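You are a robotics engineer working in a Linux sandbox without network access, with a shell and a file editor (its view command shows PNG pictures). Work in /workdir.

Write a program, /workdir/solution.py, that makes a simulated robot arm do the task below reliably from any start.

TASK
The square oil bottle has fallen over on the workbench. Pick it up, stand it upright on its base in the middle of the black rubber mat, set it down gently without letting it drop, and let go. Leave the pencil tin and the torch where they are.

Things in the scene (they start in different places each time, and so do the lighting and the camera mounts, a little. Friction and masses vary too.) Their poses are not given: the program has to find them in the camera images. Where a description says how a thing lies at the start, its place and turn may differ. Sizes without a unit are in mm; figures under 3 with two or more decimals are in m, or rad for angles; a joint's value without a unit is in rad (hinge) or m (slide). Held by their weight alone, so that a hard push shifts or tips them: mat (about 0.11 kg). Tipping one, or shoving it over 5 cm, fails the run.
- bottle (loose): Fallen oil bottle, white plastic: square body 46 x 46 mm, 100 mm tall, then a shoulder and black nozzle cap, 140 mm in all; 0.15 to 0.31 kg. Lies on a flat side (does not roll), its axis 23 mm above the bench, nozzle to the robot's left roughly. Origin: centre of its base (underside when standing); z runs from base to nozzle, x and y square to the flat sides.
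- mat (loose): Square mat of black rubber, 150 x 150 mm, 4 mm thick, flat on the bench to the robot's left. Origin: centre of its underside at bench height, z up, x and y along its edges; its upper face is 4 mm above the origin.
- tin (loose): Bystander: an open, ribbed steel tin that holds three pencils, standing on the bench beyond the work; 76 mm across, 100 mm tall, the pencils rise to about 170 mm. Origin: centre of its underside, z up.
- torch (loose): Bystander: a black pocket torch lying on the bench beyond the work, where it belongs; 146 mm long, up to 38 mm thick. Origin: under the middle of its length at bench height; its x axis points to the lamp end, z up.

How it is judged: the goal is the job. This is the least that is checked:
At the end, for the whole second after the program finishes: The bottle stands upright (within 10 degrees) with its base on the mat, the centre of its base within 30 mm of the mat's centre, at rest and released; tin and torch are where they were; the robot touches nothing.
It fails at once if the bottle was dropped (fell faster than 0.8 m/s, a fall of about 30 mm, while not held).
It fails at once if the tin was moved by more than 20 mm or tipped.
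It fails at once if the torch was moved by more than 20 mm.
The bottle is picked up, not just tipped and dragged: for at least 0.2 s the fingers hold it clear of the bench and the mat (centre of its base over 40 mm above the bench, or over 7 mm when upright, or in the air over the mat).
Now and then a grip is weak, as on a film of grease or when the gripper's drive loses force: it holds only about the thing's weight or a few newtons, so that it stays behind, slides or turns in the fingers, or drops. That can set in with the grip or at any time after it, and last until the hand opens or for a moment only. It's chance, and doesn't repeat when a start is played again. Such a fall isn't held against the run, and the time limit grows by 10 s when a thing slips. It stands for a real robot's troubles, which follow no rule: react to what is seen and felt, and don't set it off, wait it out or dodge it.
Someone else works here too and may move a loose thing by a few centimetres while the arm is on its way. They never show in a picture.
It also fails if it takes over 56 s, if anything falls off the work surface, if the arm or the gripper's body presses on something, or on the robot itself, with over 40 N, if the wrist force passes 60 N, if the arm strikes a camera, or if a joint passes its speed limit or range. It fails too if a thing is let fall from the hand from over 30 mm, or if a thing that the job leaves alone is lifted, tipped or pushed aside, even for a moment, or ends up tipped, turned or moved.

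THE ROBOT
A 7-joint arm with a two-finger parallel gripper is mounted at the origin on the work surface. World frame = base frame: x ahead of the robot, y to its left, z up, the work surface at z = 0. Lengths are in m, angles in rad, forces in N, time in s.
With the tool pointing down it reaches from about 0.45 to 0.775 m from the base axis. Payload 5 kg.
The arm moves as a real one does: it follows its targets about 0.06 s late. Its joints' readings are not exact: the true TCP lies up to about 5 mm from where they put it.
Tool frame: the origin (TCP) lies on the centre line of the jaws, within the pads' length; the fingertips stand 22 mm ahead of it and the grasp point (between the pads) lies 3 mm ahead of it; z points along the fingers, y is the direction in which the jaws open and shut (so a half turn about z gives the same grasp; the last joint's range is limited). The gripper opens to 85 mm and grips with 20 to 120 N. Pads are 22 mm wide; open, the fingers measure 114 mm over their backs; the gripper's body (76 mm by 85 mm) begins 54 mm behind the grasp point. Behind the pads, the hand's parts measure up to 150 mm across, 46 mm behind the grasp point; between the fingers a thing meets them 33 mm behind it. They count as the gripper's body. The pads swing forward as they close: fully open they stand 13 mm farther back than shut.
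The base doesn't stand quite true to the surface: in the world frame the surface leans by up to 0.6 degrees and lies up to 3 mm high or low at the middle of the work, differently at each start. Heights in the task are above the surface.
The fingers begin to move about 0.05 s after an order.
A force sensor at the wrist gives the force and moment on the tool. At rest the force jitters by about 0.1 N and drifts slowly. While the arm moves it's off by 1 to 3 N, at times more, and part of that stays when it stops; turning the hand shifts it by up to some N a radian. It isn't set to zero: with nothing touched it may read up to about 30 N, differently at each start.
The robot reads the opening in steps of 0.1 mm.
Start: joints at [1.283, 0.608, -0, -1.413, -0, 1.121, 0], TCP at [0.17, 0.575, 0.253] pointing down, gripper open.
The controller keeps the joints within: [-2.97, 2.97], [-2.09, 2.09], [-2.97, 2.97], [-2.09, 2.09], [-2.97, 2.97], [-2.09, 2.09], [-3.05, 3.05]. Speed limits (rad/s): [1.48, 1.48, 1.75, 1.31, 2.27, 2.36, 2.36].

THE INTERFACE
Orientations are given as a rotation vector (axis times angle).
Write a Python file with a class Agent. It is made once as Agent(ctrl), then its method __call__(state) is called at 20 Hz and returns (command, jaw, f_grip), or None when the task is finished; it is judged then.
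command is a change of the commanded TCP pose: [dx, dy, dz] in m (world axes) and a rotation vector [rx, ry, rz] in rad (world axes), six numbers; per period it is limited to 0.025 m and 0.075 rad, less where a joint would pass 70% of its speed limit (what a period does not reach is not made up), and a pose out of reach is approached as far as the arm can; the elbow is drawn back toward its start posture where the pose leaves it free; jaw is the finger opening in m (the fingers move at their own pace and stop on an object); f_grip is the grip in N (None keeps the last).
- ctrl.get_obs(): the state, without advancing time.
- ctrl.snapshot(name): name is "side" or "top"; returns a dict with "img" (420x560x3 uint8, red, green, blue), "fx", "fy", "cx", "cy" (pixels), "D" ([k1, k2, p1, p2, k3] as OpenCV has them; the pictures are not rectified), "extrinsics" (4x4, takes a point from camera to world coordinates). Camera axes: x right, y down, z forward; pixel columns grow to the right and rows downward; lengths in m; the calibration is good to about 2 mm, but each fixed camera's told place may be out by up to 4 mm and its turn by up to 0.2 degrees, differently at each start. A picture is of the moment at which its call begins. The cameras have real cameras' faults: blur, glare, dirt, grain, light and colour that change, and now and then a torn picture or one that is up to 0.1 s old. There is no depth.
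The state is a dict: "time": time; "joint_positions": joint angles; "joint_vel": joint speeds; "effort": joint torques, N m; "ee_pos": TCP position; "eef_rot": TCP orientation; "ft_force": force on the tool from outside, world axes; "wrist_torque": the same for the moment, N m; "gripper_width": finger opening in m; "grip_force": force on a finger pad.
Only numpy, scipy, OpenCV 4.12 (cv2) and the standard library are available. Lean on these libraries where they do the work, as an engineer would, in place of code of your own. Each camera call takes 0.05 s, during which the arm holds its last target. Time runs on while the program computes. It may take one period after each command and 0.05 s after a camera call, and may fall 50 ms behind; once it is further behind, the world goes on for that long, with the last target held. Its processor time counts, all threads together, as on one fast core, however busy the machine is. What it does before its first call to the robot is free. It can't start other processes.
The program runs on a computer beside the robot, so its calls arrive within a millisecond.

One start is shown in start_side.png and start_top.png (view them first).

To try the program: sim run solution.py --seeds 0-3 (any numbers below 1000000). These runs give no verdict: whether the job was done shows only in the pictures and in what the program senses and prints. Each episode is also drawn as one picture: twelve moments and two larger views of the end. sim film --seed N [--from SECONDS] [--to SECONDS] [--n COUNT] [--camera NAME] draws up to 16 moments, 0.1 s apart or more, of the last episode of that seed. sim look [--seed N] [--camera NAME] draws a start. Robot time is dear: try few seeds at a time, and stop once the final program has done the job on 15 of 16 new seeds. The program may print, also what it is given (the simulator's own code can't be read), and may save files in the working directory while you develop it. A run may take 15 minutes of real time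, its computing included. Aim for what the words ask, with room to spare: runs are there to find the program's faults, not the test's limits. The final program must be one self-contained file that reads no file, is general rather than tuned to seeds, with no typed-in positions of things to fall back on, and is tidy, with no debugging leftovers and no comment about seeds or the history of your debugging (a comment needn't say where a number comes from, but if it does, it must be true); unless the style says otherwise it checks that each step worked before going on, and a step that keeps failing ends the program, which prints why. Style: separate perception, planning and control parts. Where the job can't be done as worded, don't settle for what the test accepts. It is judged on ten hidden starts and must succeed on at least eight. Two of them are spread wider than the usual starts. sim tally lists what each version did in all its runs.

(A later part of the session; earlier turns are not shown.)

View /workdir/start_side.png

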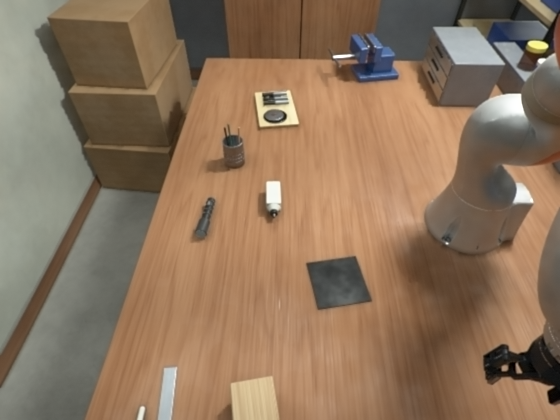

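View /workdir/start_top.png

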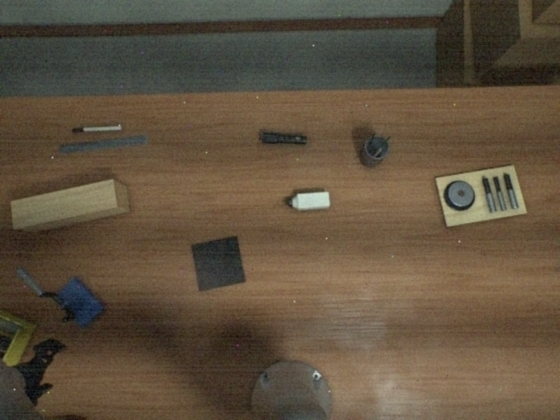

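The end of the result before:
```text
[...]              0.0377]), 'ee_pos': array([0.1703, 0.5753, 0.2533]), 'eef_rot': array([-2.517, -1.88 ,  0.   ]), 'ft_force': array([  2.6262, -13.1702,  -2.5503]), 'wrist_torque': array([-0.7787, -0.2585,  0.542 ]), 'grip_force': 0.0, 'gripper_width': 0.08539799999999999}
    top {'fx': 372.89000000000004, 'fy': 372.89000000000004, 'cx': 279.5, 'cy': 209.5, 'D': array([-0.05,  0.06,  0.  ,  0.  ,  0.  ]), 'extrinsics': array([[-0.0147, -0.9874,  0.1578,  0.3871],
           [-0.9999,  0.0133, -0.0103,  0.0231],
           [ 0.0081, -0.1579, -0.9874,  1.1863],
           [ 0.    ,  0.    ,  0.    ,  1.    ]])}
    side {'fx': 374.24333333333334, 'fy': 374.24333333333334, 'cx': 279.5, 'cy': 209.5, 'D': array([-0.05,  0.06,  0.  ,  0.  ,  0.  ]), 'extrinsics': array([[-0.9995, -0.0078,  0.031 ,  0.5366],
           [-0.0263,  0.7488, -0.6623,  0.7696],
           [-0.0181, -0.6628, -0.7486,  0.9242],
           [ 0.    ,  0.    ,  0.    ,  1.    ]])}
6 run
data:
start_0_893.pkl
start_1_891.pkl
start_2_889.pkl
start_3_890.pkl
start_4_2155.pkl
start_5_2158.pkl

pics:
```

```bash
cd /workdir; ls -R run; cat > view0.py <<'E'
import pickle,glob,cv2,numpy as np
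fs=sorted(glob.glob('data/start*'))
for cam in (0,1):
    ims=[pickle.load(open(f,'rb'))[1][cam][1]['img'][:,:,::-1] for f in fs]
    cv2.imwrite(f'pics/all{cam}.png',np.vstack([np.hstack(ims[:3]),np.hstack(ims[3:6])]))
E
python3 view0.py
```

View /workdir/pics/all0.png

View /workdir/pics/all1.png

```text
ls: cannot access 'run': No such file or directory
```

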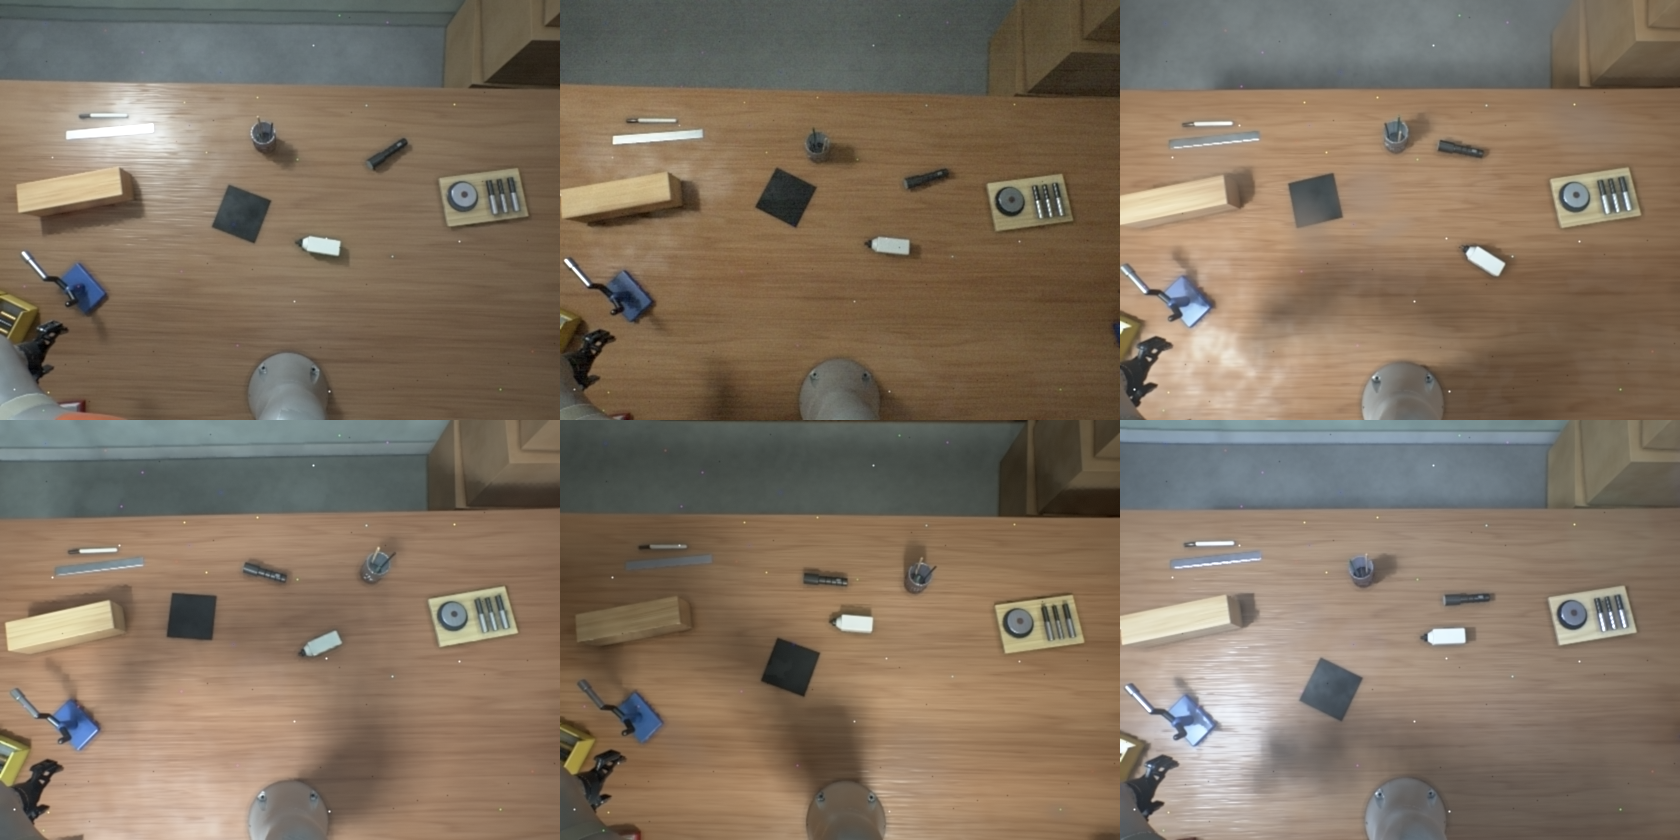

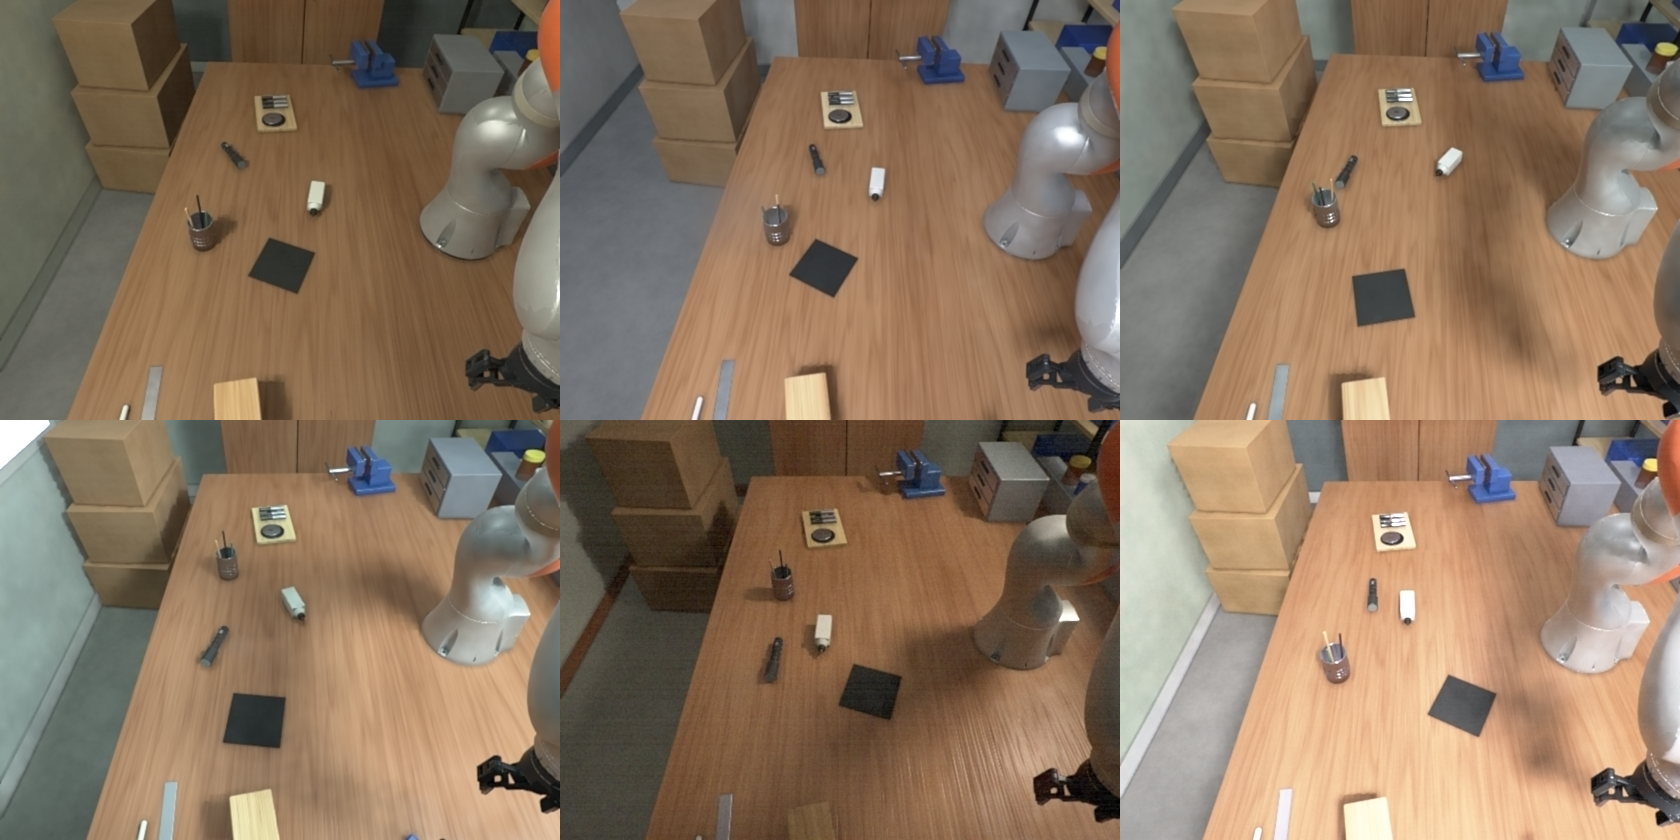

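```bash
cd /workdir; cat > view1.py <<'E'
import pickle,glob,cv2,numpy as np
fs=sorted(glob.glob('data/start*'))
def proj(s,P):
    T=np.linalg.inv(s['extrinsics']);K=np.array([[s['fx'],0,s['cx']],[0,s['fy'],s['cy']],[0,0,1]])
    return cv2.projectPoints(P.reshape(-1,3),cv2.Rodrigues(T[:3,:3])[0],T[:3,3],K,s['D'])[0].reshape(P.shape[:-1]+(2,))
X,Y=np.meshgrid(np.arange(1.0,0.1,-.003),np.arange(.8,-.6,-.003),indexing='ij')
rows=[];z=[]
for f in fs:
    sn=pickle.load(open(f,'rb'))[1]
    r=[];zz=[]
    for n,s in sn[:2]:
        uv=proj(s,np.dstack([X,Y,0*X])).astype(np.float32)
        im=cv2.remap(s['img'][:,:,::-1],uv[...,0],uv[...,1],1)
        for x in np.arange(.2,1,.1):
            cv2.putText(im,'%.1f'%x,(0,int((1-x)/.003)),0,.35,(0,255,255))
        for y in np.arange(-.5,.8,.1):
            cv2.putText(im,'|%.1f'%y,(int((.8-y)/.003),295),0,.3,(0,255,255))
        r.append(im)
        g=s['img'].astype(float); w=cv2.blur(g[...,2]-0.6*g[...,0],(7,7))
        m=np.zeros(w.shape,bool); 
        if n=='top': m[170:290,270:400]=1
        else: m[140:230,240:360]=1
        v,u=np.unravel_index(np.argmax(w*m),w.shape)
        zz.append(cv2.resize(s['img'][v-35:v+35,u-35:u+35,::-1],None,fx=4,fy=4,interpolation=cv2.INTER_CUBIC))
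    rows.append(np.hstack(r)); z.append(np.vstack(zz))
cv2.imwrite('pics/rect.png',np.hstack([np.vstack(rows[:3]),np.vstack(rows[3:])]))
cv2.imwrite('pics/zoom.png',np.hstack(z))
E
python3 view1.py
```

View /workdir/pics/rect.png

View /workdir/pics/zoom.png

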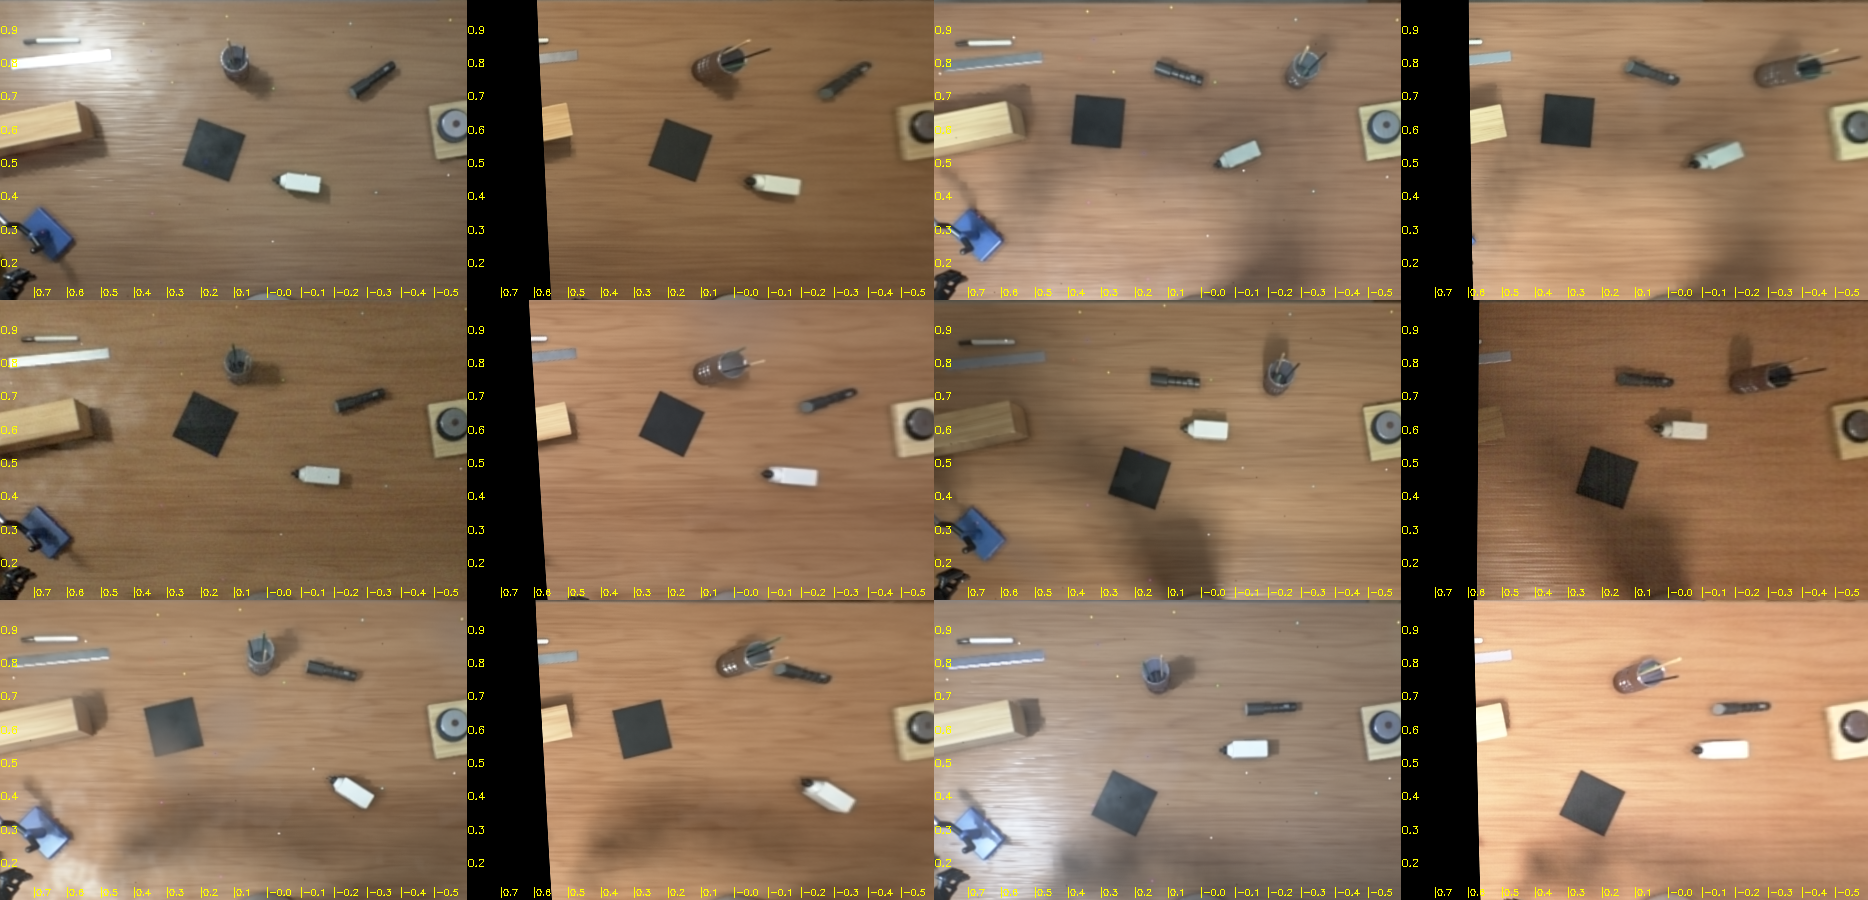

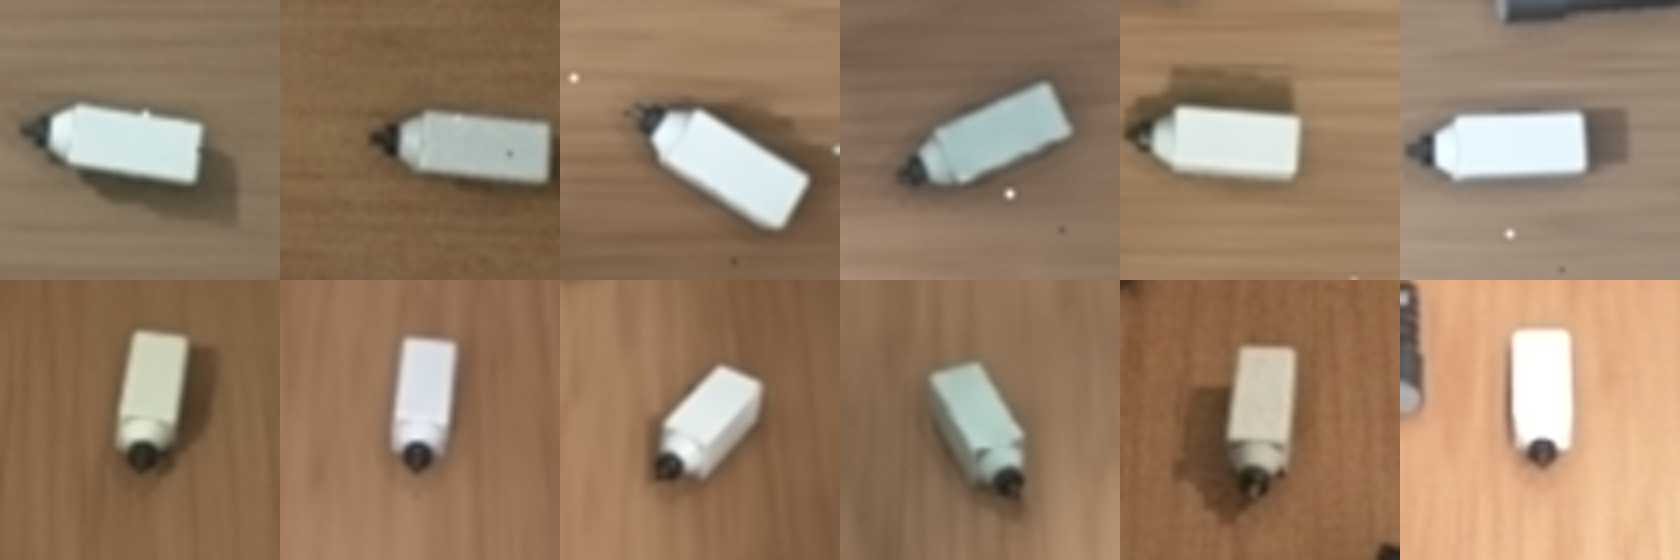

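```bash
cd /workdir; cat > view2.py <<'E'
import pickle,glob,cv2,numpy as np
fs=sorted(glob.glob('data/start*'))
rows=[]
for f in fs:
    sn=pickle.load(open(f,'rb'))[1]
    r=[]
    for cam in ('top','side'):
        ims=np.array([s['img'] for n,s in sn if n==cam])
        g=[cv2.cvtColor(i,cv2.COLOR_RGB2GRAY).astype(np.float32) for i in ims]
        print(f,cam,[np.round(cv2.phaseCorrelate(g[0],x)[0],2) for x in g[1:]],[round(float(x.mean()),1) for x in g],np.abs(g[0]-g[1]).mean())
        im=np.median(ims,0).astype(np.uint8)
        bg=cv2.resize(cv2.medianBlur(cv2.resize(im,None,fx=.25,fy=.25,interpolation=cv2.INTER_AREA),27),im.shape[1::-1])
        a=np.log(cv2.GaussianBlur(im.astype(np.float32),(0,0),.7)+8)-np.log(bg.astype(np.float32)+8)
        cb=np.log((bg[...,0]+8.)/(bg[...,2]+8.))
        ch=(a[...,2]-a[...,0])/np.maximum(cb,.25)
        sl=np.s_[110:310,150:420] 
        r+= [np.clip(x[sl],0,255).astype(np.uint8) for x in (ch*128+64,a[...,2]*128+128,a[...,0]*128+192)]
    rows.append(np.hstack(r))
cv2.imwrite('pics/feat.png',np.vstack(rows))
E
python3 view2.py
```

View /workdir/pics/feat.png

```text
data/start_0_893.pkl top [array([ 0., -0.]), array([-0.  ,  0.01])] [111.6, 111.6, 114.1] 0.8847917
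data/start_0_893.pkl side [array([ 0., -0.]), array([ 0., -0.])] [97.1, 97.1, 97.1] 0.6995451
data/start_1_891.pkl top [array([ 0.  , -0.01]), array([-0., -0.])] [95.8, 97.5, 98.3] 3.2166538
data/start_1_891.pkl side [array([ 0., -0.]), array([-0.,  0.])] [115.9, 115.9, 115.9] 0.4688563
data/start_2_889.pkl top [array([-0.  , -0.01]), array([-0.01, -0.01])] [126.6, 125.9, 121.6] 0.7990519
data/start_2_889.pkl side [array([0.01, 0.  ]), array([ 0., -0.])] [123.3, 116.8, 123.3] 6.4407187
data/start_3_890.pkl top [array([ 0.01, -0.  ]), array([0., 0.])] [126.8, 128.0, 127.9] 1.2093707
data/start_3_890.pkl side [array([-0.,  0.]), array([-0.01, -0.  ])] [131.5, 131.4, 131.0] 2.5294175
data/start_4_2155.pkl top [array([0.  , 0.01]), array([0.01, 0.02])] [104.2, 108.0, 107.2] 4.4944177
data/start_4_2155.pkl side [array([-0.01, -0.01]), array([ 0.01, -0.  ])] [84.9, 76.7, 84.7] 8.386467
data/start_5_2158.pkl top [array([-0., -0.]), array([ 0., -0.])] [132.3, 134.7, 134.7] 2.3409014
data/start_5_2158.pkl side [array([0.  , 0.01]), array([ 0., -0.])] [171.5, 182.5, 164.3] 11.093231
```

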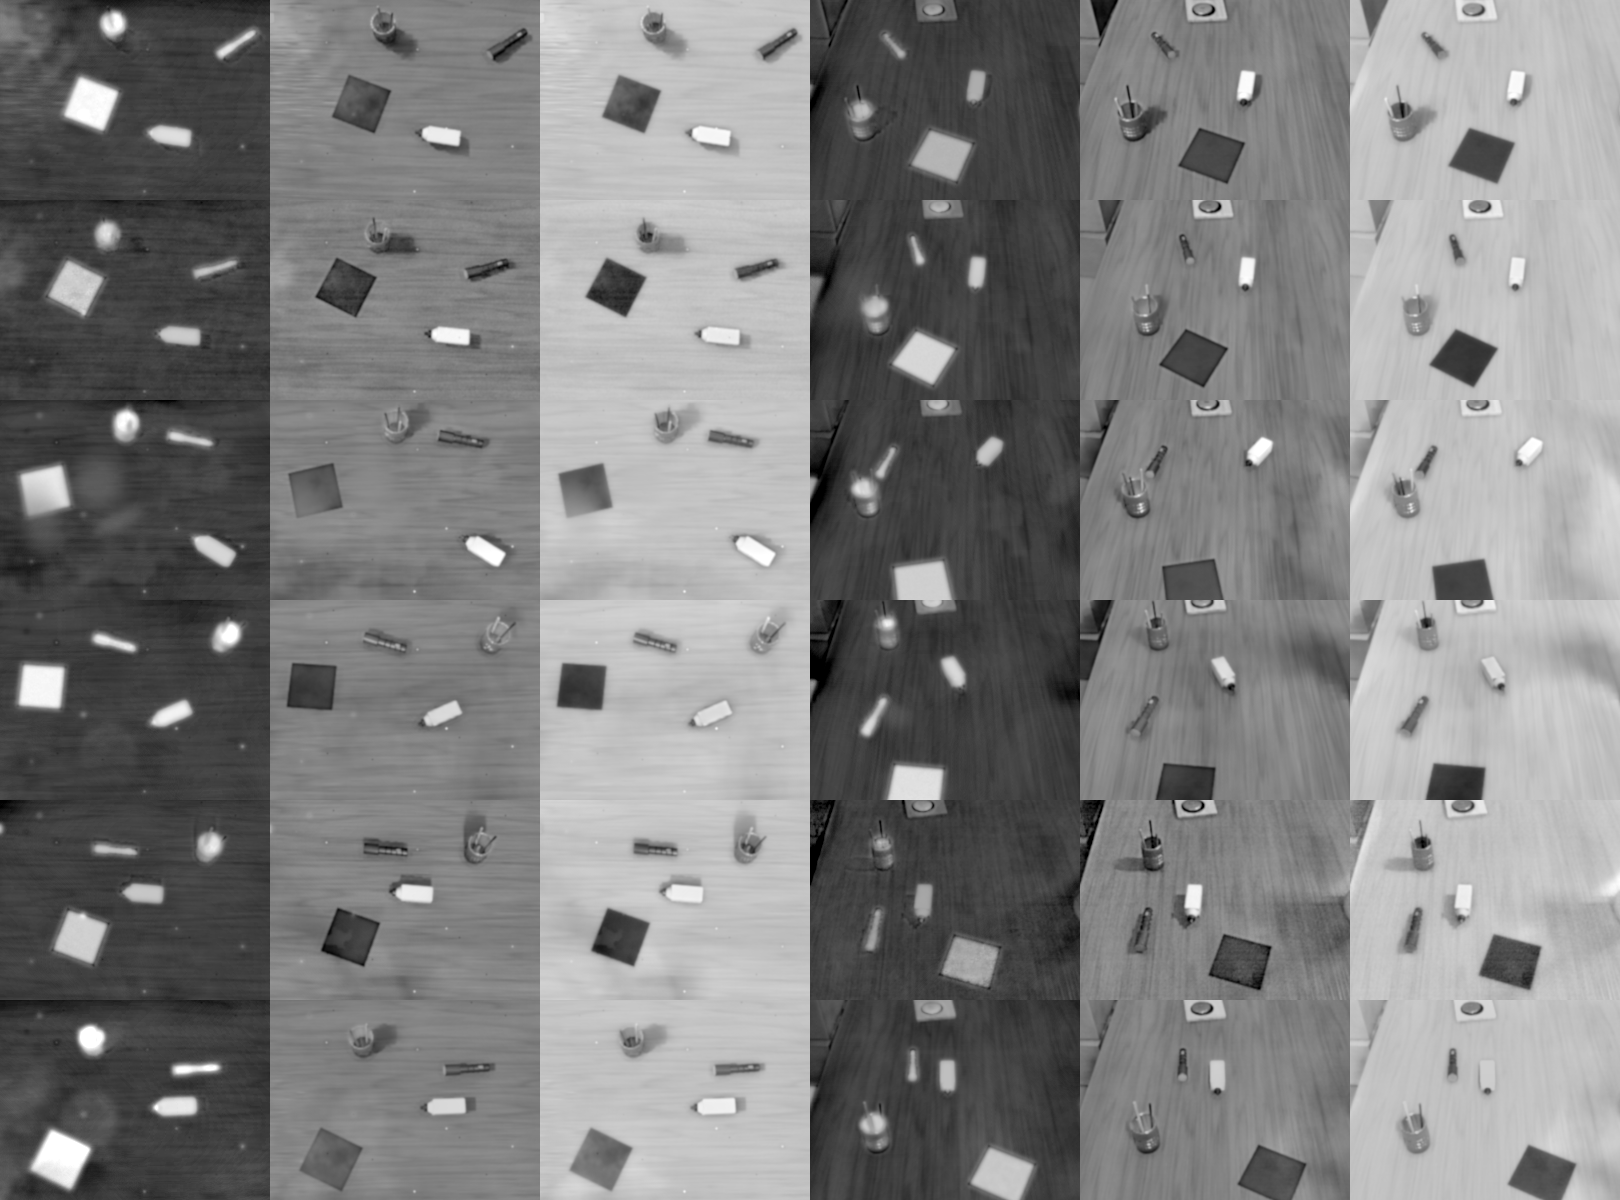

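```bash
cd /workdir; mkdir -p parts; cat > parts/a_model.py <<'E'
"""Stand the fallen oil bottle upright in the middle of the rubber mat.

Perception fits shape models to the two cameras' pictures. Planning picks a tilted grasp and a
way of setting the bottle down that the arm can follow clear of the bench and the bystanders.
Control moves the arm and watches wrist force and grip. The Agent runs the steps, checks each
one, and starts over from a fresh look when one has gone wrong.

Poses are 4x4 matrices in the world frame unless named otherwise; units are m, rad, N and s.
"""
import itertools
from dataclasses import dataclass

import cv2
import numpy as np
from scipy.optimize import minimize
from scipy.spatial.transform import Rotation

cv2.setNumThreads(1)

PERIOD = 0.05
UP = np.array([0.0, 0.0, 1.0])
WORK_X, WORK_Y = (0.25, 0.92), (-0.46, 0.48)    # the part of the bench that is searched and used

BOTTLE_WIDTH, BOTTLE_BODY, BOTTLE_LENGTH = 0.046, 0.100, 0.140
MAT_SIDE, MAT_THICKNESS = 0.150, 0.004
TIN_RADIUS, TIN_HEIGHT, PENCIL_HEIGHT = 0.038, 0.100, 0.170
TORCH_LENGTH, TORCH_RADIUS = 0.146, 0.019


class StepFailed(Exception):
    """A step did not work; the message says why."""


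# ---------------------------------------------------------------------------------------------
# Geometry and the robot's model
# ---------------------------------------------------------------------------------------------

def pose(position=(0, 0, 0), rotvec=(0, 0, 0)):
    """Pose (or stack of poses) from position and rotation vector."""
    position, rotvec = np.broadcast_arrays(np.asarray(position, float), np.asarray(rotvec, float))
    result = np.zeros(position.shape[:-1] + (4, 4))
    result[..., :3, :3] = Rotation.from_rotvec(rotvec.copy()).as_matrix()
    result[..., :3, 3] = position
    result[..., 3, 3] = 1.0
    return result


def flat_pose(x, y, yaw, z=0.0):
    x, y, yaw, z = np.broadcast_arrays(x, y, yaw, z)
    return pose(np.stack([x, y, z], -1), yaw[..., None] * UP)


def raised(start, height):
    return pose(height * UP) @ start


def difference(start, end):
    """Shift and rotation vector, in world axes, that take one pose to another."""
    turn = Rotation.from_matrix(end[..., :3, :3] @ np.swapaxes(start[..., :3, :3], -1, -2))
    return np.concatenate([end[..., :3, 3] - start[..., :3, 3], turn.as_rotvec()], -1)


def gap(start, end):
    """Distance and angle between two poses."""
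    return np.linalg.norm(difference(start, end).reshape(2, 3), axis=1)


def carried(frame, spheres):
    """Spheres (x, y, z, radius) given in a frame, or a stack of frames, in world coordinates."""
    centres = spheres[:, :3] @ np.swapaxes(frame[..., :3, :3], -1, -2) + frame[..., None, :3, 3]
    radii = np.broadcast_to(spheres[:, 3:], centres.shape[:-1] + (1,))
    return np.concatenate([centres, radii], -1)


class Arm:
    """Kinematics and bulk of the robot. Joint arguments are stacks of shape (n, 7)."""

    RANGE = np.array([2.97, 2.09, 2.97, 2.09, 2.97, 2.09, 3.05])
    SPEED = np.array([1.48, 1.48, 1.75, 1.31, 2.27, 2.36, 2.36])
    AXES = np.array([[0, 0, 1], [0, 1, 0], [0, 0, 1], [0, -1, 0], [0, 0, 1], [0, 1, 0], [0, 0, 1.0]])
    OFFSETS = (0.0, 0.36, 0.0, 0.42, 0.0, 0.40, 0.0)
    TOOL = pose((0, 0, 0.2774), (0, 0, np.pi))
    OPEN = 0.085
    LINK_SPHERES = {
        2: np.array([[0, 0, z, 0.105] for z in np.linspace(0.0, 0.42, 7)]),
        4: np.array([[0, 0, z, 0.09] for z in np.linspace(0.07, 0.40, 7)]),
        6: np.array([[0, 0, 0.06, 0.065], [0, 0, 0.10, 0.055], [0, 0, 0.13, 0.05]]),
    }
    BASE_SPHERES = np.array([[0, 0, 0.03, 0.15], [0, 0, 0.15, 0.12], [0, 0, 0.26, 0.11]])

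    @classmethod
    def frames(cls, joints):
        """Frames of the seven links and of the tool: shape (8, n, 4, 4)."""
        turns = (joints.T[:, :, None] * cls.AXES[:, None]).reshape(-1, 3)
        shifts = np.repeat(cls.OFFSETS, len(joints))[:, None] * UP
        steps = pose(shifts, turns).reshape(7, -1, 4, 4)
        return np.array(list(itertools.accumulate([*steps, cls.TOOL], np.matmul)))

    @classmethod
    def follow(cls, joints, path, posture):
        """Joints along tool paths (steps, n, 4, 4), with the free motion drawn toward `posture`."""
        result = []
        for target in path:
            for _ in range(2):
                frames = cls.frames(joints)
                axes = np.einsum("jnab,jb->jna", frames[:7, :, :3, :3], cls.AXES)
                levers = frames[7, :, :3, 3] - frames[:7, :, :3, 3]
                jac = np.concatenate([np.cross(axes, levers), axes], -1).transpose(1, 2, 0)
                jac_t = jac.transpose(0, 2, 1)
                pull = 0.2 * (posture - joints)[..., None]
                error = difference(frames[7], target)[..., None] - jac @ pull
                step = pull + jac_t @ np.linalg.solve(jac @ jac_t + 1e-5 * np.eye(6), error)
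                joints = joints + np.clip(step[..., 0], -0.4, 0.4)
            result.append(joints)
        return np.array(result)

    @classmethod
    def link_spheres(cls, frames):
        return np.concatenate([carried(frames[i], s) for i, s in cls.LINK_SPHERES.items()], -2)

    @staticmethod
    def hand_spheres(opening):
        """The gripper's bulk in the tool frame."""
        half = opening / 2
        finger = np.array([[0, half + 0.005, 0.007, 0.013], [0, half + 0.007, -0.010, 0.016],
                           [0, half + 0.008, -0.030, 0.022], [0, half / 2 + 0.03, -0.052, 0.025]])
        body = np.array([[0, 0, -0.055, 0.03], [0, 0, -0.085, 0.046], [0, 0, -0.12, 0.046]])
        return np.concatenate([finger, finger * [1, -1, 1, 1], body])


E
cat > parts/b_perception.py <<'E'
# ---------------------------------------------------------------------------------------------
# Perception
# ---------------------------------------------------------------------------------------------

def ramp(value, low, high):
    return np.clip((value - low) / (high - low), 0.0, 1.0)


class View:
    """One camera's picture as maps of evidence for "white", "black" and "grey" (any colourless
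    thing): +1 for, -1 against, 0 where the robot or another thing may be in the way."""

    def __init__(self, shots, links, hand):
        shot = shots[0]
        matrix = np.array([[shot["fx"], 0, shot["cx"]], [0, shot["fy"], shot["cy"]], [0, 0, 1]])
        self.focal = shot["fx"]
        self.eye = np.asarray(shot["extrinsics"])[:3, 3]
        self.projection = matrix @ np.linalg.inv(shot["extrinsics"])[:3]
        a, b, c = (s["img"] for s in shots)
        median = np.maximum(np.minimum(a, b), np.minimum(np.maximum(a, b), c))
        image = cv2.undistort(median, matrix, np.asarray(shot["D"]))
        self.size = image.shape[:2]
        on_links, on_hand = self.mask(links), self.mask(hand)

        # Colours are taken relative to the bench nearby, which cancels light, tint and glare.
        bench = np.log(self.bench_colour(image, on_links | on_hand) + 8.0)
        ratio = np.log(cv2.GaussianBlur(image.astype(np.float32), (0, 0), 0.7) + 8.0) - bench
        red, blue = ratio[..., 0], ratio[..., 2]
        colourless = (blue - red) / np.maximum(bench[..., 0] - bench[..., 2], 0.25)
        grey = ramp(colourless, 0.1, 0.45)
        white = np.minimum(grey, ramp(blue, 0.0, 0.4))
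        black = np.minimum(grey, ramp(-red, 0.15, 0.6))
        free = ~(on_links | on_hand)
        self.evidence = {
            "white": np.where(on_hand, np.maximum(2 * white - 1, 0), 2 * white - 1) * ~on_links,
            "black": (2 * black - 1) * free,
            "mat": (2 * black - 1 + white) * free,
            "grey": (2 * np.minimum(grey, 1 - white) - 1) * free,
        }

    def bench_colour(self, image, robot):
        corners = [(x, y, 0) for x, y in zip(np.repeat(WORK_X, 2), WORK_Y + WORK_Y[::-1])]
        work = np.zeros(self.size, np.uint8)
        cv2.fillConvexPoly(work, self.pixels(np.array(corners)).astype(np.int32), 1)
        small = image[::4, ::4].copy()
        usable = ((work > 0) & ~robot)[::4, ::4]
        small[robot[::4, ::4]] = np.median(small[usable], axis=0)
        return cv2.resize(cv2.medianBlur(small, 29), self.size[::-1]).astype(np.float32)

    def pixels(self, points):
        scaled = points @ self.projection[:, :3].T + self.projection[:, 3]
        return (scaled[..., :2] / scaled[..., 2:]).astype(np.float32)

    def mask(self, spheres):
        mask = np.zeros(self.size, np.uint8)
        depths = spheres[:, :3] @ self.projection[2, :3] + self.projection[2, 3]
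        for centre, radius, depth in zip(self.pixels(spheres[:, :3]), spheres[:, 3], depths):
            if depth > radius:
                cv2.circle(mask, tuple(centre.round().astype(int)),
                           round(self.focal * radius / depth), 1, -1)
        return mask > 0

    def discount(self, channel, spheres):
        """Keep a thing that is already explained from counting as evidence for another."""
        evidence = self.evidence[channel]
        np.minimum(evidence, 0, out=evidence, where=self.mask(spheres))

    def sample(self, channel, pixels):
        return cv2.remap(self.evidence[channel], pixels, None, cv2.INTER_LINEAR)


def face(centre, u, v, spacing):
    """Points and area vectors of a rectangle with edges u and v, facing along u x v."""
    u, v = np.array(u, float), np.array(v, float)
    counts = [max(1, round(np.linalg.norm(edge) / spacing)) for edge in (u, v)]
    a, b = np.meshgrid(*[(np.arange(n) + 0.5) / n - 0.5 for n in counts])
    points = centre + a.reshape(-1, 1) * u + b.reshape(-1, 1) * v
    return points, np.tile(np.cross(u, v) / len(points), (len(points), 1))


def lathe(profile, sides, spacing):
    """Faces of a solid about z with `sides` flats, from a profile of (z, distance of the flats)."""
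    faces = []
    for (z0, r0), (z1, r1) in zip(profile, profile[1:]):
        for angle in np.arange(sides) * 2 * np.pi / sides:
            out = np.array([np.cos(angle), np.sin(angle), 0])
            across = np.cross(UP, out) * (r0 + r1) * np.tan(np.pi / sides)
            centre = (out * (r0 + r1) + UP * (z0 + z1)) / 2
            faces.append(face(centre, across, out * (r1 - r0) + UP * (z1 - z0), spacing))
    return faces


class Shape:
    """A thing's surface as sample points, in parts that each call for one kind of evidence."""

    def __init__(self, **parts):
        self.parts = {channel: [np.concatenate(column) for column in zip(*faces)]
                      for channel, faces in parts.items()}

    def match(self, views, poses):
        """Mean evidence over the thing's silhouettes for each of a stack of poses."""
        total = 0.0
        for view in views:
            sight = np.einsum("na,nab->nb", view.eye - poses[:, :3, 3], poses[:, :3, :3])
            camera = (view.projection @ poses).astype(np.float32)
            found = area = 0.0
            for channel, (points, areas) in self.parts.items():
                scaled = camera[..., :3] @ points.T.astype(np.float32) + camera[..., 3:]
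                pixels = np.stack([scaled[:, 0], scaled[:, 1]], -1) / scaled[:, 2, :, None]
                weights = np.maximum(sight @ areas.T, 0)
                found += (weights * view.sample(channel, pixels)).sum(1)
                area += weights.sum(1)
            total += found / area
        return total / len(views)

    def fit(self, views, to_pose, *axes):
        """Best pose and its match: a grid search over the parameters of to_pose, then polished."""
        grid = np.array(list(itertools.product(*axes)))
        start = grid[np.argmax(self.match(views, to_pose(*grid.T)))]
        steps = np.array([axis[1] - axis[0] for axis in axes])
        best = minimize(lambda x: -self.match(views, to_pose(*(start + x * steps)[:, None]))[0],
                        np.zeros(len(axes)), method="Nelder-Mead",
                        options={"initial_simplex": 0.6 * np.eye(len(axes) + 1, len(axes), -1),
                                 "xatol": 0.03, "fatol": 1e-3, "maxfev": 150})
        return to_pose(*(start + best.x * steps)[:, None])[0], -best.fun


BOTTLE = Shape(
    white=lathe([(0, BOTTLE_WIDTH / 2), (BOTTLE_BODY, BOTTLE_WIDTH / 2)], 4, 0.008)
    + lathe([(BOTTLE_BODY, 0.022), (0.116, 0.013)], 12, 0.008)
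    + [face((0, 0, 0), (0, BOTTLE_WIDTH, 0), (BOTTLE_WIDTH, 0, 0), 0.008)],
    black=lathe([(0.116, 0.012), (0.127, 0.012), (0.128, 0.007), (BOTTLE_LENGTH, 0.002)], 8, 0.008))
MAT = Shape(mat=[face(MAT_THICKNESS * UP, (MAT_SIDE, 0, 0), (0, MAT_SIDE, 0), 0.006)])
TIN = Shape(grey=lathe([(0.03, TIN_RADIUS), (TIN_HEIGHT, TIN_RADIUS), (TIN_HEIGHT, 0)], 12, 0.015))
TORCH = Shape(grey=[face(TORCH_RADIUS * UP, (TORCH_LENGTH, 0, 0), (0, 0.028, 0), 0.007)])

BOTTLE_SPHERES = np.array([[0, 0, z, 0.033] for z in (0.02, 0.05, 0.085)] + [[0, 0, 0.124, 0.018]])
MAT_SPHERES = np.array([[x, y, 0, 0.04] for x in (-0.05, 0, 0.05) for y in (-0.05, 0, 0.05)])
TIN_SPHERES = np.array([[0, 0, z, TIN_RADIUS + z / 10] for z in np.linspace(0.01, PENCIL_HEIGHT - 0.02, 6)])
TORCH_SPHERES = np.array([[x * TORCH_LENGTH, 0, TORCH_RADIUS, TORCH_RADIUS + 0.003]
                          for x in np.linspace(-0.4, 0.4, 6)])
BOTTLE_MIDDLE = pose((0, 0, 0.055))
# A lying bottle, from the place under its middle: nozzle along x, the bottle's own x axis up.
LYING = pose(BOTTLE_WIDTH / 2 * UP, np.pi * np.sqrt([0.5, 0, 0.5])) @ np.linalg.inv(BOTTLE_MIDDLE)
STANDING = np.eye(4)


def is_upright(bottle):
    return bottle[2, 2] > 0.9


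def middle(bottle):
    return (bottle @ BOTTLE_MIDDLE)[:3, 3]


def around(value, reach, step):
    count = round(reach / step)
    return value + step * np.arange(-count, count + 1)


def turns(span, count):
    return np.arange(count) * span / count


@dataclass
class Scene:
    mat: np.ndarray
    tin: np.ndarray
    torch: np.ndarray

    def support(self, x, y):
        """Height of the surface under a point: the mat's top or the bench."""
        dx, dy = x - self.mat[0, 3], y - self.mat[1, 3]
        along, across = (dx * self.mat[0, i] + dy * self.mat[1, i] for i in (0, 1))
        return MAT_THICKNESS * (np.maximum(abs(along), abs(across)) < MAT_SIDE / 2)

    def resting(self, attitude, x, y, yaw):
        """Pose of the bottle at rest, LYING or STANDING, with its middle over (x, y)."""
        return flat_pose(x, y, yaw, self.support(x, y)) @ attitude

    def bystanders(self):
        return np.concatenate([carried(self.tin, TIN_SPHERES), carried(self.torch, TORCH_SPHERES)])


class Perception:
    """Finds and follows the things. `look` takes the pictures which the other methods use."""

    MIN_MATCH = 0.25

    def __init__(self, ctrl):
        self.ctrl = ctrl
        self.views = []

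    def look(self, state):
        frames = Arm.frames(np.array([state["joint_positions"]]))[:, 0]
        links = np.concatenate([Arm.link_spheres(frames), Arm.BASE_SPHERES])
        hand = carried(frames[7], Arm.hand_spheres(state["gripper_width"]))
        self.views = [View([self.ctrl.snapshot(name) for _ in range(3)], links, hand)
                      for name in ("top", "side")]

    def peak(self, channel, height, size):
        """Where on the work area the cameras see most of a kind of evidence at a given height."""
        cell = 0.005
        x, y = np.meshgrid(np.arange(*WORK_X, cell), np.arange(*WORK_Y, cell))
        points = np.dstack([x, y, np.full_like(x, height)])
        total = sum(view.sample(channel, view.pixels(points)) for view in self.views)
        best = np.argmax(cv2.GaussianBlur(total, (0, 0), size / 3 / cell))
        return x.flat[best], y.flat[best]

    def fit_mat(self, x, y):
        return MAT.fit(self.views, flat_pose, around(x, 0.045, 0.015), around(y, 0.045, 0.015),
                       turns(np.pi / 2, 6))

    def fit_tin(self, x, y):
        return TIN.fit(self.views, lambda x, y: flat_pose(x, y, 0.0),
                       around(x, 0.05, 0.01), around(y, 0.05, 0.01))

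    def fit_torch(self, x, y):
        return TORCH.fit(self.views, flat_pose, around(x, 0.06, 0.015), around(y, 0.06, 0.015),
                         turns(np.pi, 12))

    def discount(self, frame, spheres):
        for view in self.views:
            view.discount("grey", carried(frame, spheres))

    def find_scene(self):
        mat, match = self.fit_mat(*self.peak("mat", MAT_THICKNESS, MAT_SIDE))
        print('mat', match)
        if match < self.MIN_MATCH:
            raise StepFailed("the mat is not to be seen")
        self.discount(mat, MAT_SPHERES)
        tin, m1 = self.fit_tin(*self.peak("grey", 0.8 * TIN_HEIGHT, 2 * TIN_RADIUS))
        self.discount(tin, TIN_SPHERES)
        torch, m2 = self.fit_torch(*self.peak("grey", TORCH_RADIUS, 2 * TORCH_RADIUS))
        print('tin torch', m1, m2)
        return Scene(mat, tin, torch)

    def find_bottle(self, scene):
        """The bottle at rest, lying or standing, anywhere on the work area."""
        fits = []
        for attitude, height, yaws in ((LYING, 0.035, turns(2 * np.pi, 16)),
                                       (STANDING, 0.07, turns(np.pi / 2, 4))):
            x, y = self.peak("white", height, BOTTLE_WIDTH)
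            fits.append(BOTTLE.fit(self.views, lambda *place: scene.resting(attitude, *place),
                                   around(x, 0.03, 0.01), around(y, 0.03, 0.01), yaws))
        print([round(f[1],3) for f in fits])
        return max(fits, key=lambda fit: fit[1])[0]


E
cat > t0.py <<'E'
import pickle,glob,time
exec(open('parts/a_model.py').read()+open('parts/b_perception.py').read())
np.set_printoptions(precision=4,suppress=True)
class C:
    def __init__(s,sn): s.sn=list(sn)
    def snapshot(s,n):
        for i,(m,d) in enumerate(s.sn):
            if m==n: return s.sn.pop(i)[1]
def box(view,im,T,lo,hi,col,k):
    c=np.array(list(itertools.product(*zip(lo,hi))));p=(view.pixels(c@T[:3,:3].T+T[:3,3])+.5)*k-.5
    for i in range(8):
        for j in range(i):
            if bin(i^j).count('1')==1: cv2.line(im,tuple((p[i]*16).astype(int)),tuple((p[j]*16).astype(int)),col,1,16,4)
if __name__=='__main__':
  rows=[]
  for f in sorted(glob.glob('data/start*')):
    st,sn=pickle.load(open(f,'rb'))
    print(gap(Arm.frames(st['joint_positions'][None])[7,0],pose(st['ee_pos'],st['eef_rot'])))
    P=Perception(C(sn));t=time.time();P.look(st);t1=time.time();sc=P.find_scene();t2=time.time();b=P.find_bottle(sc);print('T',t1-t,t2-t1,time.time()-t2)
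    print(middle(b),b[:3,2],sc.mat[:2,3])
    V=P.views
    r=[]
    for v,(n,s) in zip(V,sn):
        P.views=[v]; m,sm=P.fit_mat(*sc.mat[:2,3]); bb=P.find_bottle(sc); print('  ',n,(m-sc.mat)[:2,3]*1e3,sm,(middle(bb)-middle(b))*1e3,np.degrees(gap(b,bb)[1]))
        im=cv2.resize(cv2.undistort(s['img'],np.array([[s["fx"], 0, s["cx"]], [0, s["fy"], s["cy"]], [0, 0, 1]]),s['D'])[:,:,::-1],None,fx=2,fy=2)
        box(v,im,b,(-.023,-.023,0),(.023,.023,.1),(0,0,255),2);box(v,im,b,(0,0,.1),(0,0,.14),(0,255,0),2)
        box(v,im,sc.mat,(-.075,-.075,.004),(.075,.075,.004),(0,255,0),2)
        box(v,im,sc.tin,(-.038,-.038,0),(.038,.038,.1),(255,0,0),2);box(v,im,sc.torch,(-.073,-.019,.019),(.073,.019,.019),(255,255,0),2)
        r.append(im[220:660,320:860])
    rows.append(np.hstack(r))
  cv2.imwrite('pics/fit.png',np.hstack([np.vstack(rows[:3]),np.vstack(rows[3:6])]))
E
python3 t0.py
```

View /workdir/pics/fit.png

```text
[0. 0.]
mat 0.8964359384283422
tin torch 0.6080136259298801 0.9309699202754667
[np.float64(0.897), np.float64(0.593)]
T 0.023211002349853516 0.026196002960205078 0.02801799774169922
[ 0.4528 -0.0988  0.023 ] [0.1272 0.9919 0.    ] [0.5508 0.1601]
[np.float64(0.736), np.float64(0.582)]
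   top [-0.735  -1.3154] 0.9555600583851337 [366.1608 621.571    0.    ] 2.2467938696693284
[np.float64(0.846), np.float64(0.697)]
   side [0.6966 1.4533] 0.8507987231314184 [-1.1781  4.9459 -0.    ] 2.7882849714911027
[0. 0.]
mat 0.9006230276376008
tin torch 0.7363656406313709 0.846893641232912
[np.float64(0.895), np.float64(0.629)]
T 0.018688201904296875 0.02452254295349121 0.02672410011291504
[ 0.4747 -0.1537  0.023 ] [0.0822 0.9966 0.    ] [0.6279 0.1882]
[np.float64(0.947), np.float64(0.568)]
   top [-0.355  -1.1896] 0.9002730333060026 [ 0.3351 -0.4244  0.    ] 1.0261449935605413
[np.float64(0.911), np.float64(0.716)]
   side [1.3806 1.2303] 0.9099904246211052 [1.6972 7.6707 0.    ] 0.4553097062384035
[0. 0.]
mat 0.8326528731554746
tin torch 0.5885700614488023 0.8470402351896544
[np.float64(0.898), np.float64(0.496)]
T 0.015079259872436523 0.026915788650512695 0.027507305145263672
[ 0.4226 -0.2527  0.023 ] [0.5316 0.847  0.    ] [0.6159 0.2782]
[np.float64(0.962), np.float64(0.556)]
   top [4.6732 0.625 ] 0.7769294326946139 [1.881  0.0113 0.    ] 0.49544852760890107
[np.float64(0.841), np.float64(0.528)]
   side [-2.8461 -0.3325] 0.9489983538746835 [ -9.1977 -12.2485   0.    ] 177.85748912840464
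[0. 0.]
mat 0.9381835214257239
tin torch 0.6652804702856986 0.8656965356231445
[np.float64(0.692), np.float64(0.399)]
T 0.016009807586669922 0.025043725967407227 0.027621746063232422
[ 0.5329 -0.1154  0.023 ] [-0.3461  0.9382  0.    ] [0.6369 0.3067]
[np.float64(0.922), np.float64(0.496)]
   top [-1.2672  1.5876] 0.9687844788551331 [0.924  1.9782 0.    ] 2.3957177247996357
[np.float64(0.63), np.float64(0.328)]
   side [ 1.9782 -3.0313] 0.9370945047020911 [-2.4628 -7.4898  0.    ] 4.24233961357227
[0. 0.]
mat 0.8005101916983725
tin torch 0.5414677136532441 0.869918567483269
[np.float64(0.86), np.float64(0.575)]
T 0.01611185073852539 0.027614116668701172 0.027147769927978516
[ 0.6076 -0.0231  0.023 ] [0.0466 0.9989 0.    ] [0.4666 0.1875]
[np.float64(0.91), np.float64(0.476)]
   top [-0.644  -0.2439] 0.8784107251219452 [-0.7895 -0.0058  0.    ] 0.8366060105124548
[np.float64(0.826), np.float64(0.71)]
   side [ 5.4913 -2.1127] 0.7217963447272778 [2.2906 1.0958 0.    ] 0.8248860408052959
[0. 0.]
mat 0.8840063568174839
tin torch 0.6523245893756899 0.8591567364942636
[np.float64(0.897), np.float64(0.584)]
T 0.01512765884399414 0.024325847625732422 0.0249788761138916
[ 0.5508 -0.1365  0.023 ] [-0.0455  0.999   0.    ] [0.3918 0.2296]
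[np.float64(0.94), np.float64(0.469)]
   top [-0.5688 -0.339 ] 0.8566546628430486 [-0.1903 -0.7869  0.    ] 0.045653933379782005
[np.float64(0.868), np.float64(0.719)]
   side [0.3339 0.3494] 0.9130624734401703 [-1.1698  2.5977  0.    ] 1.4440443250868118
```

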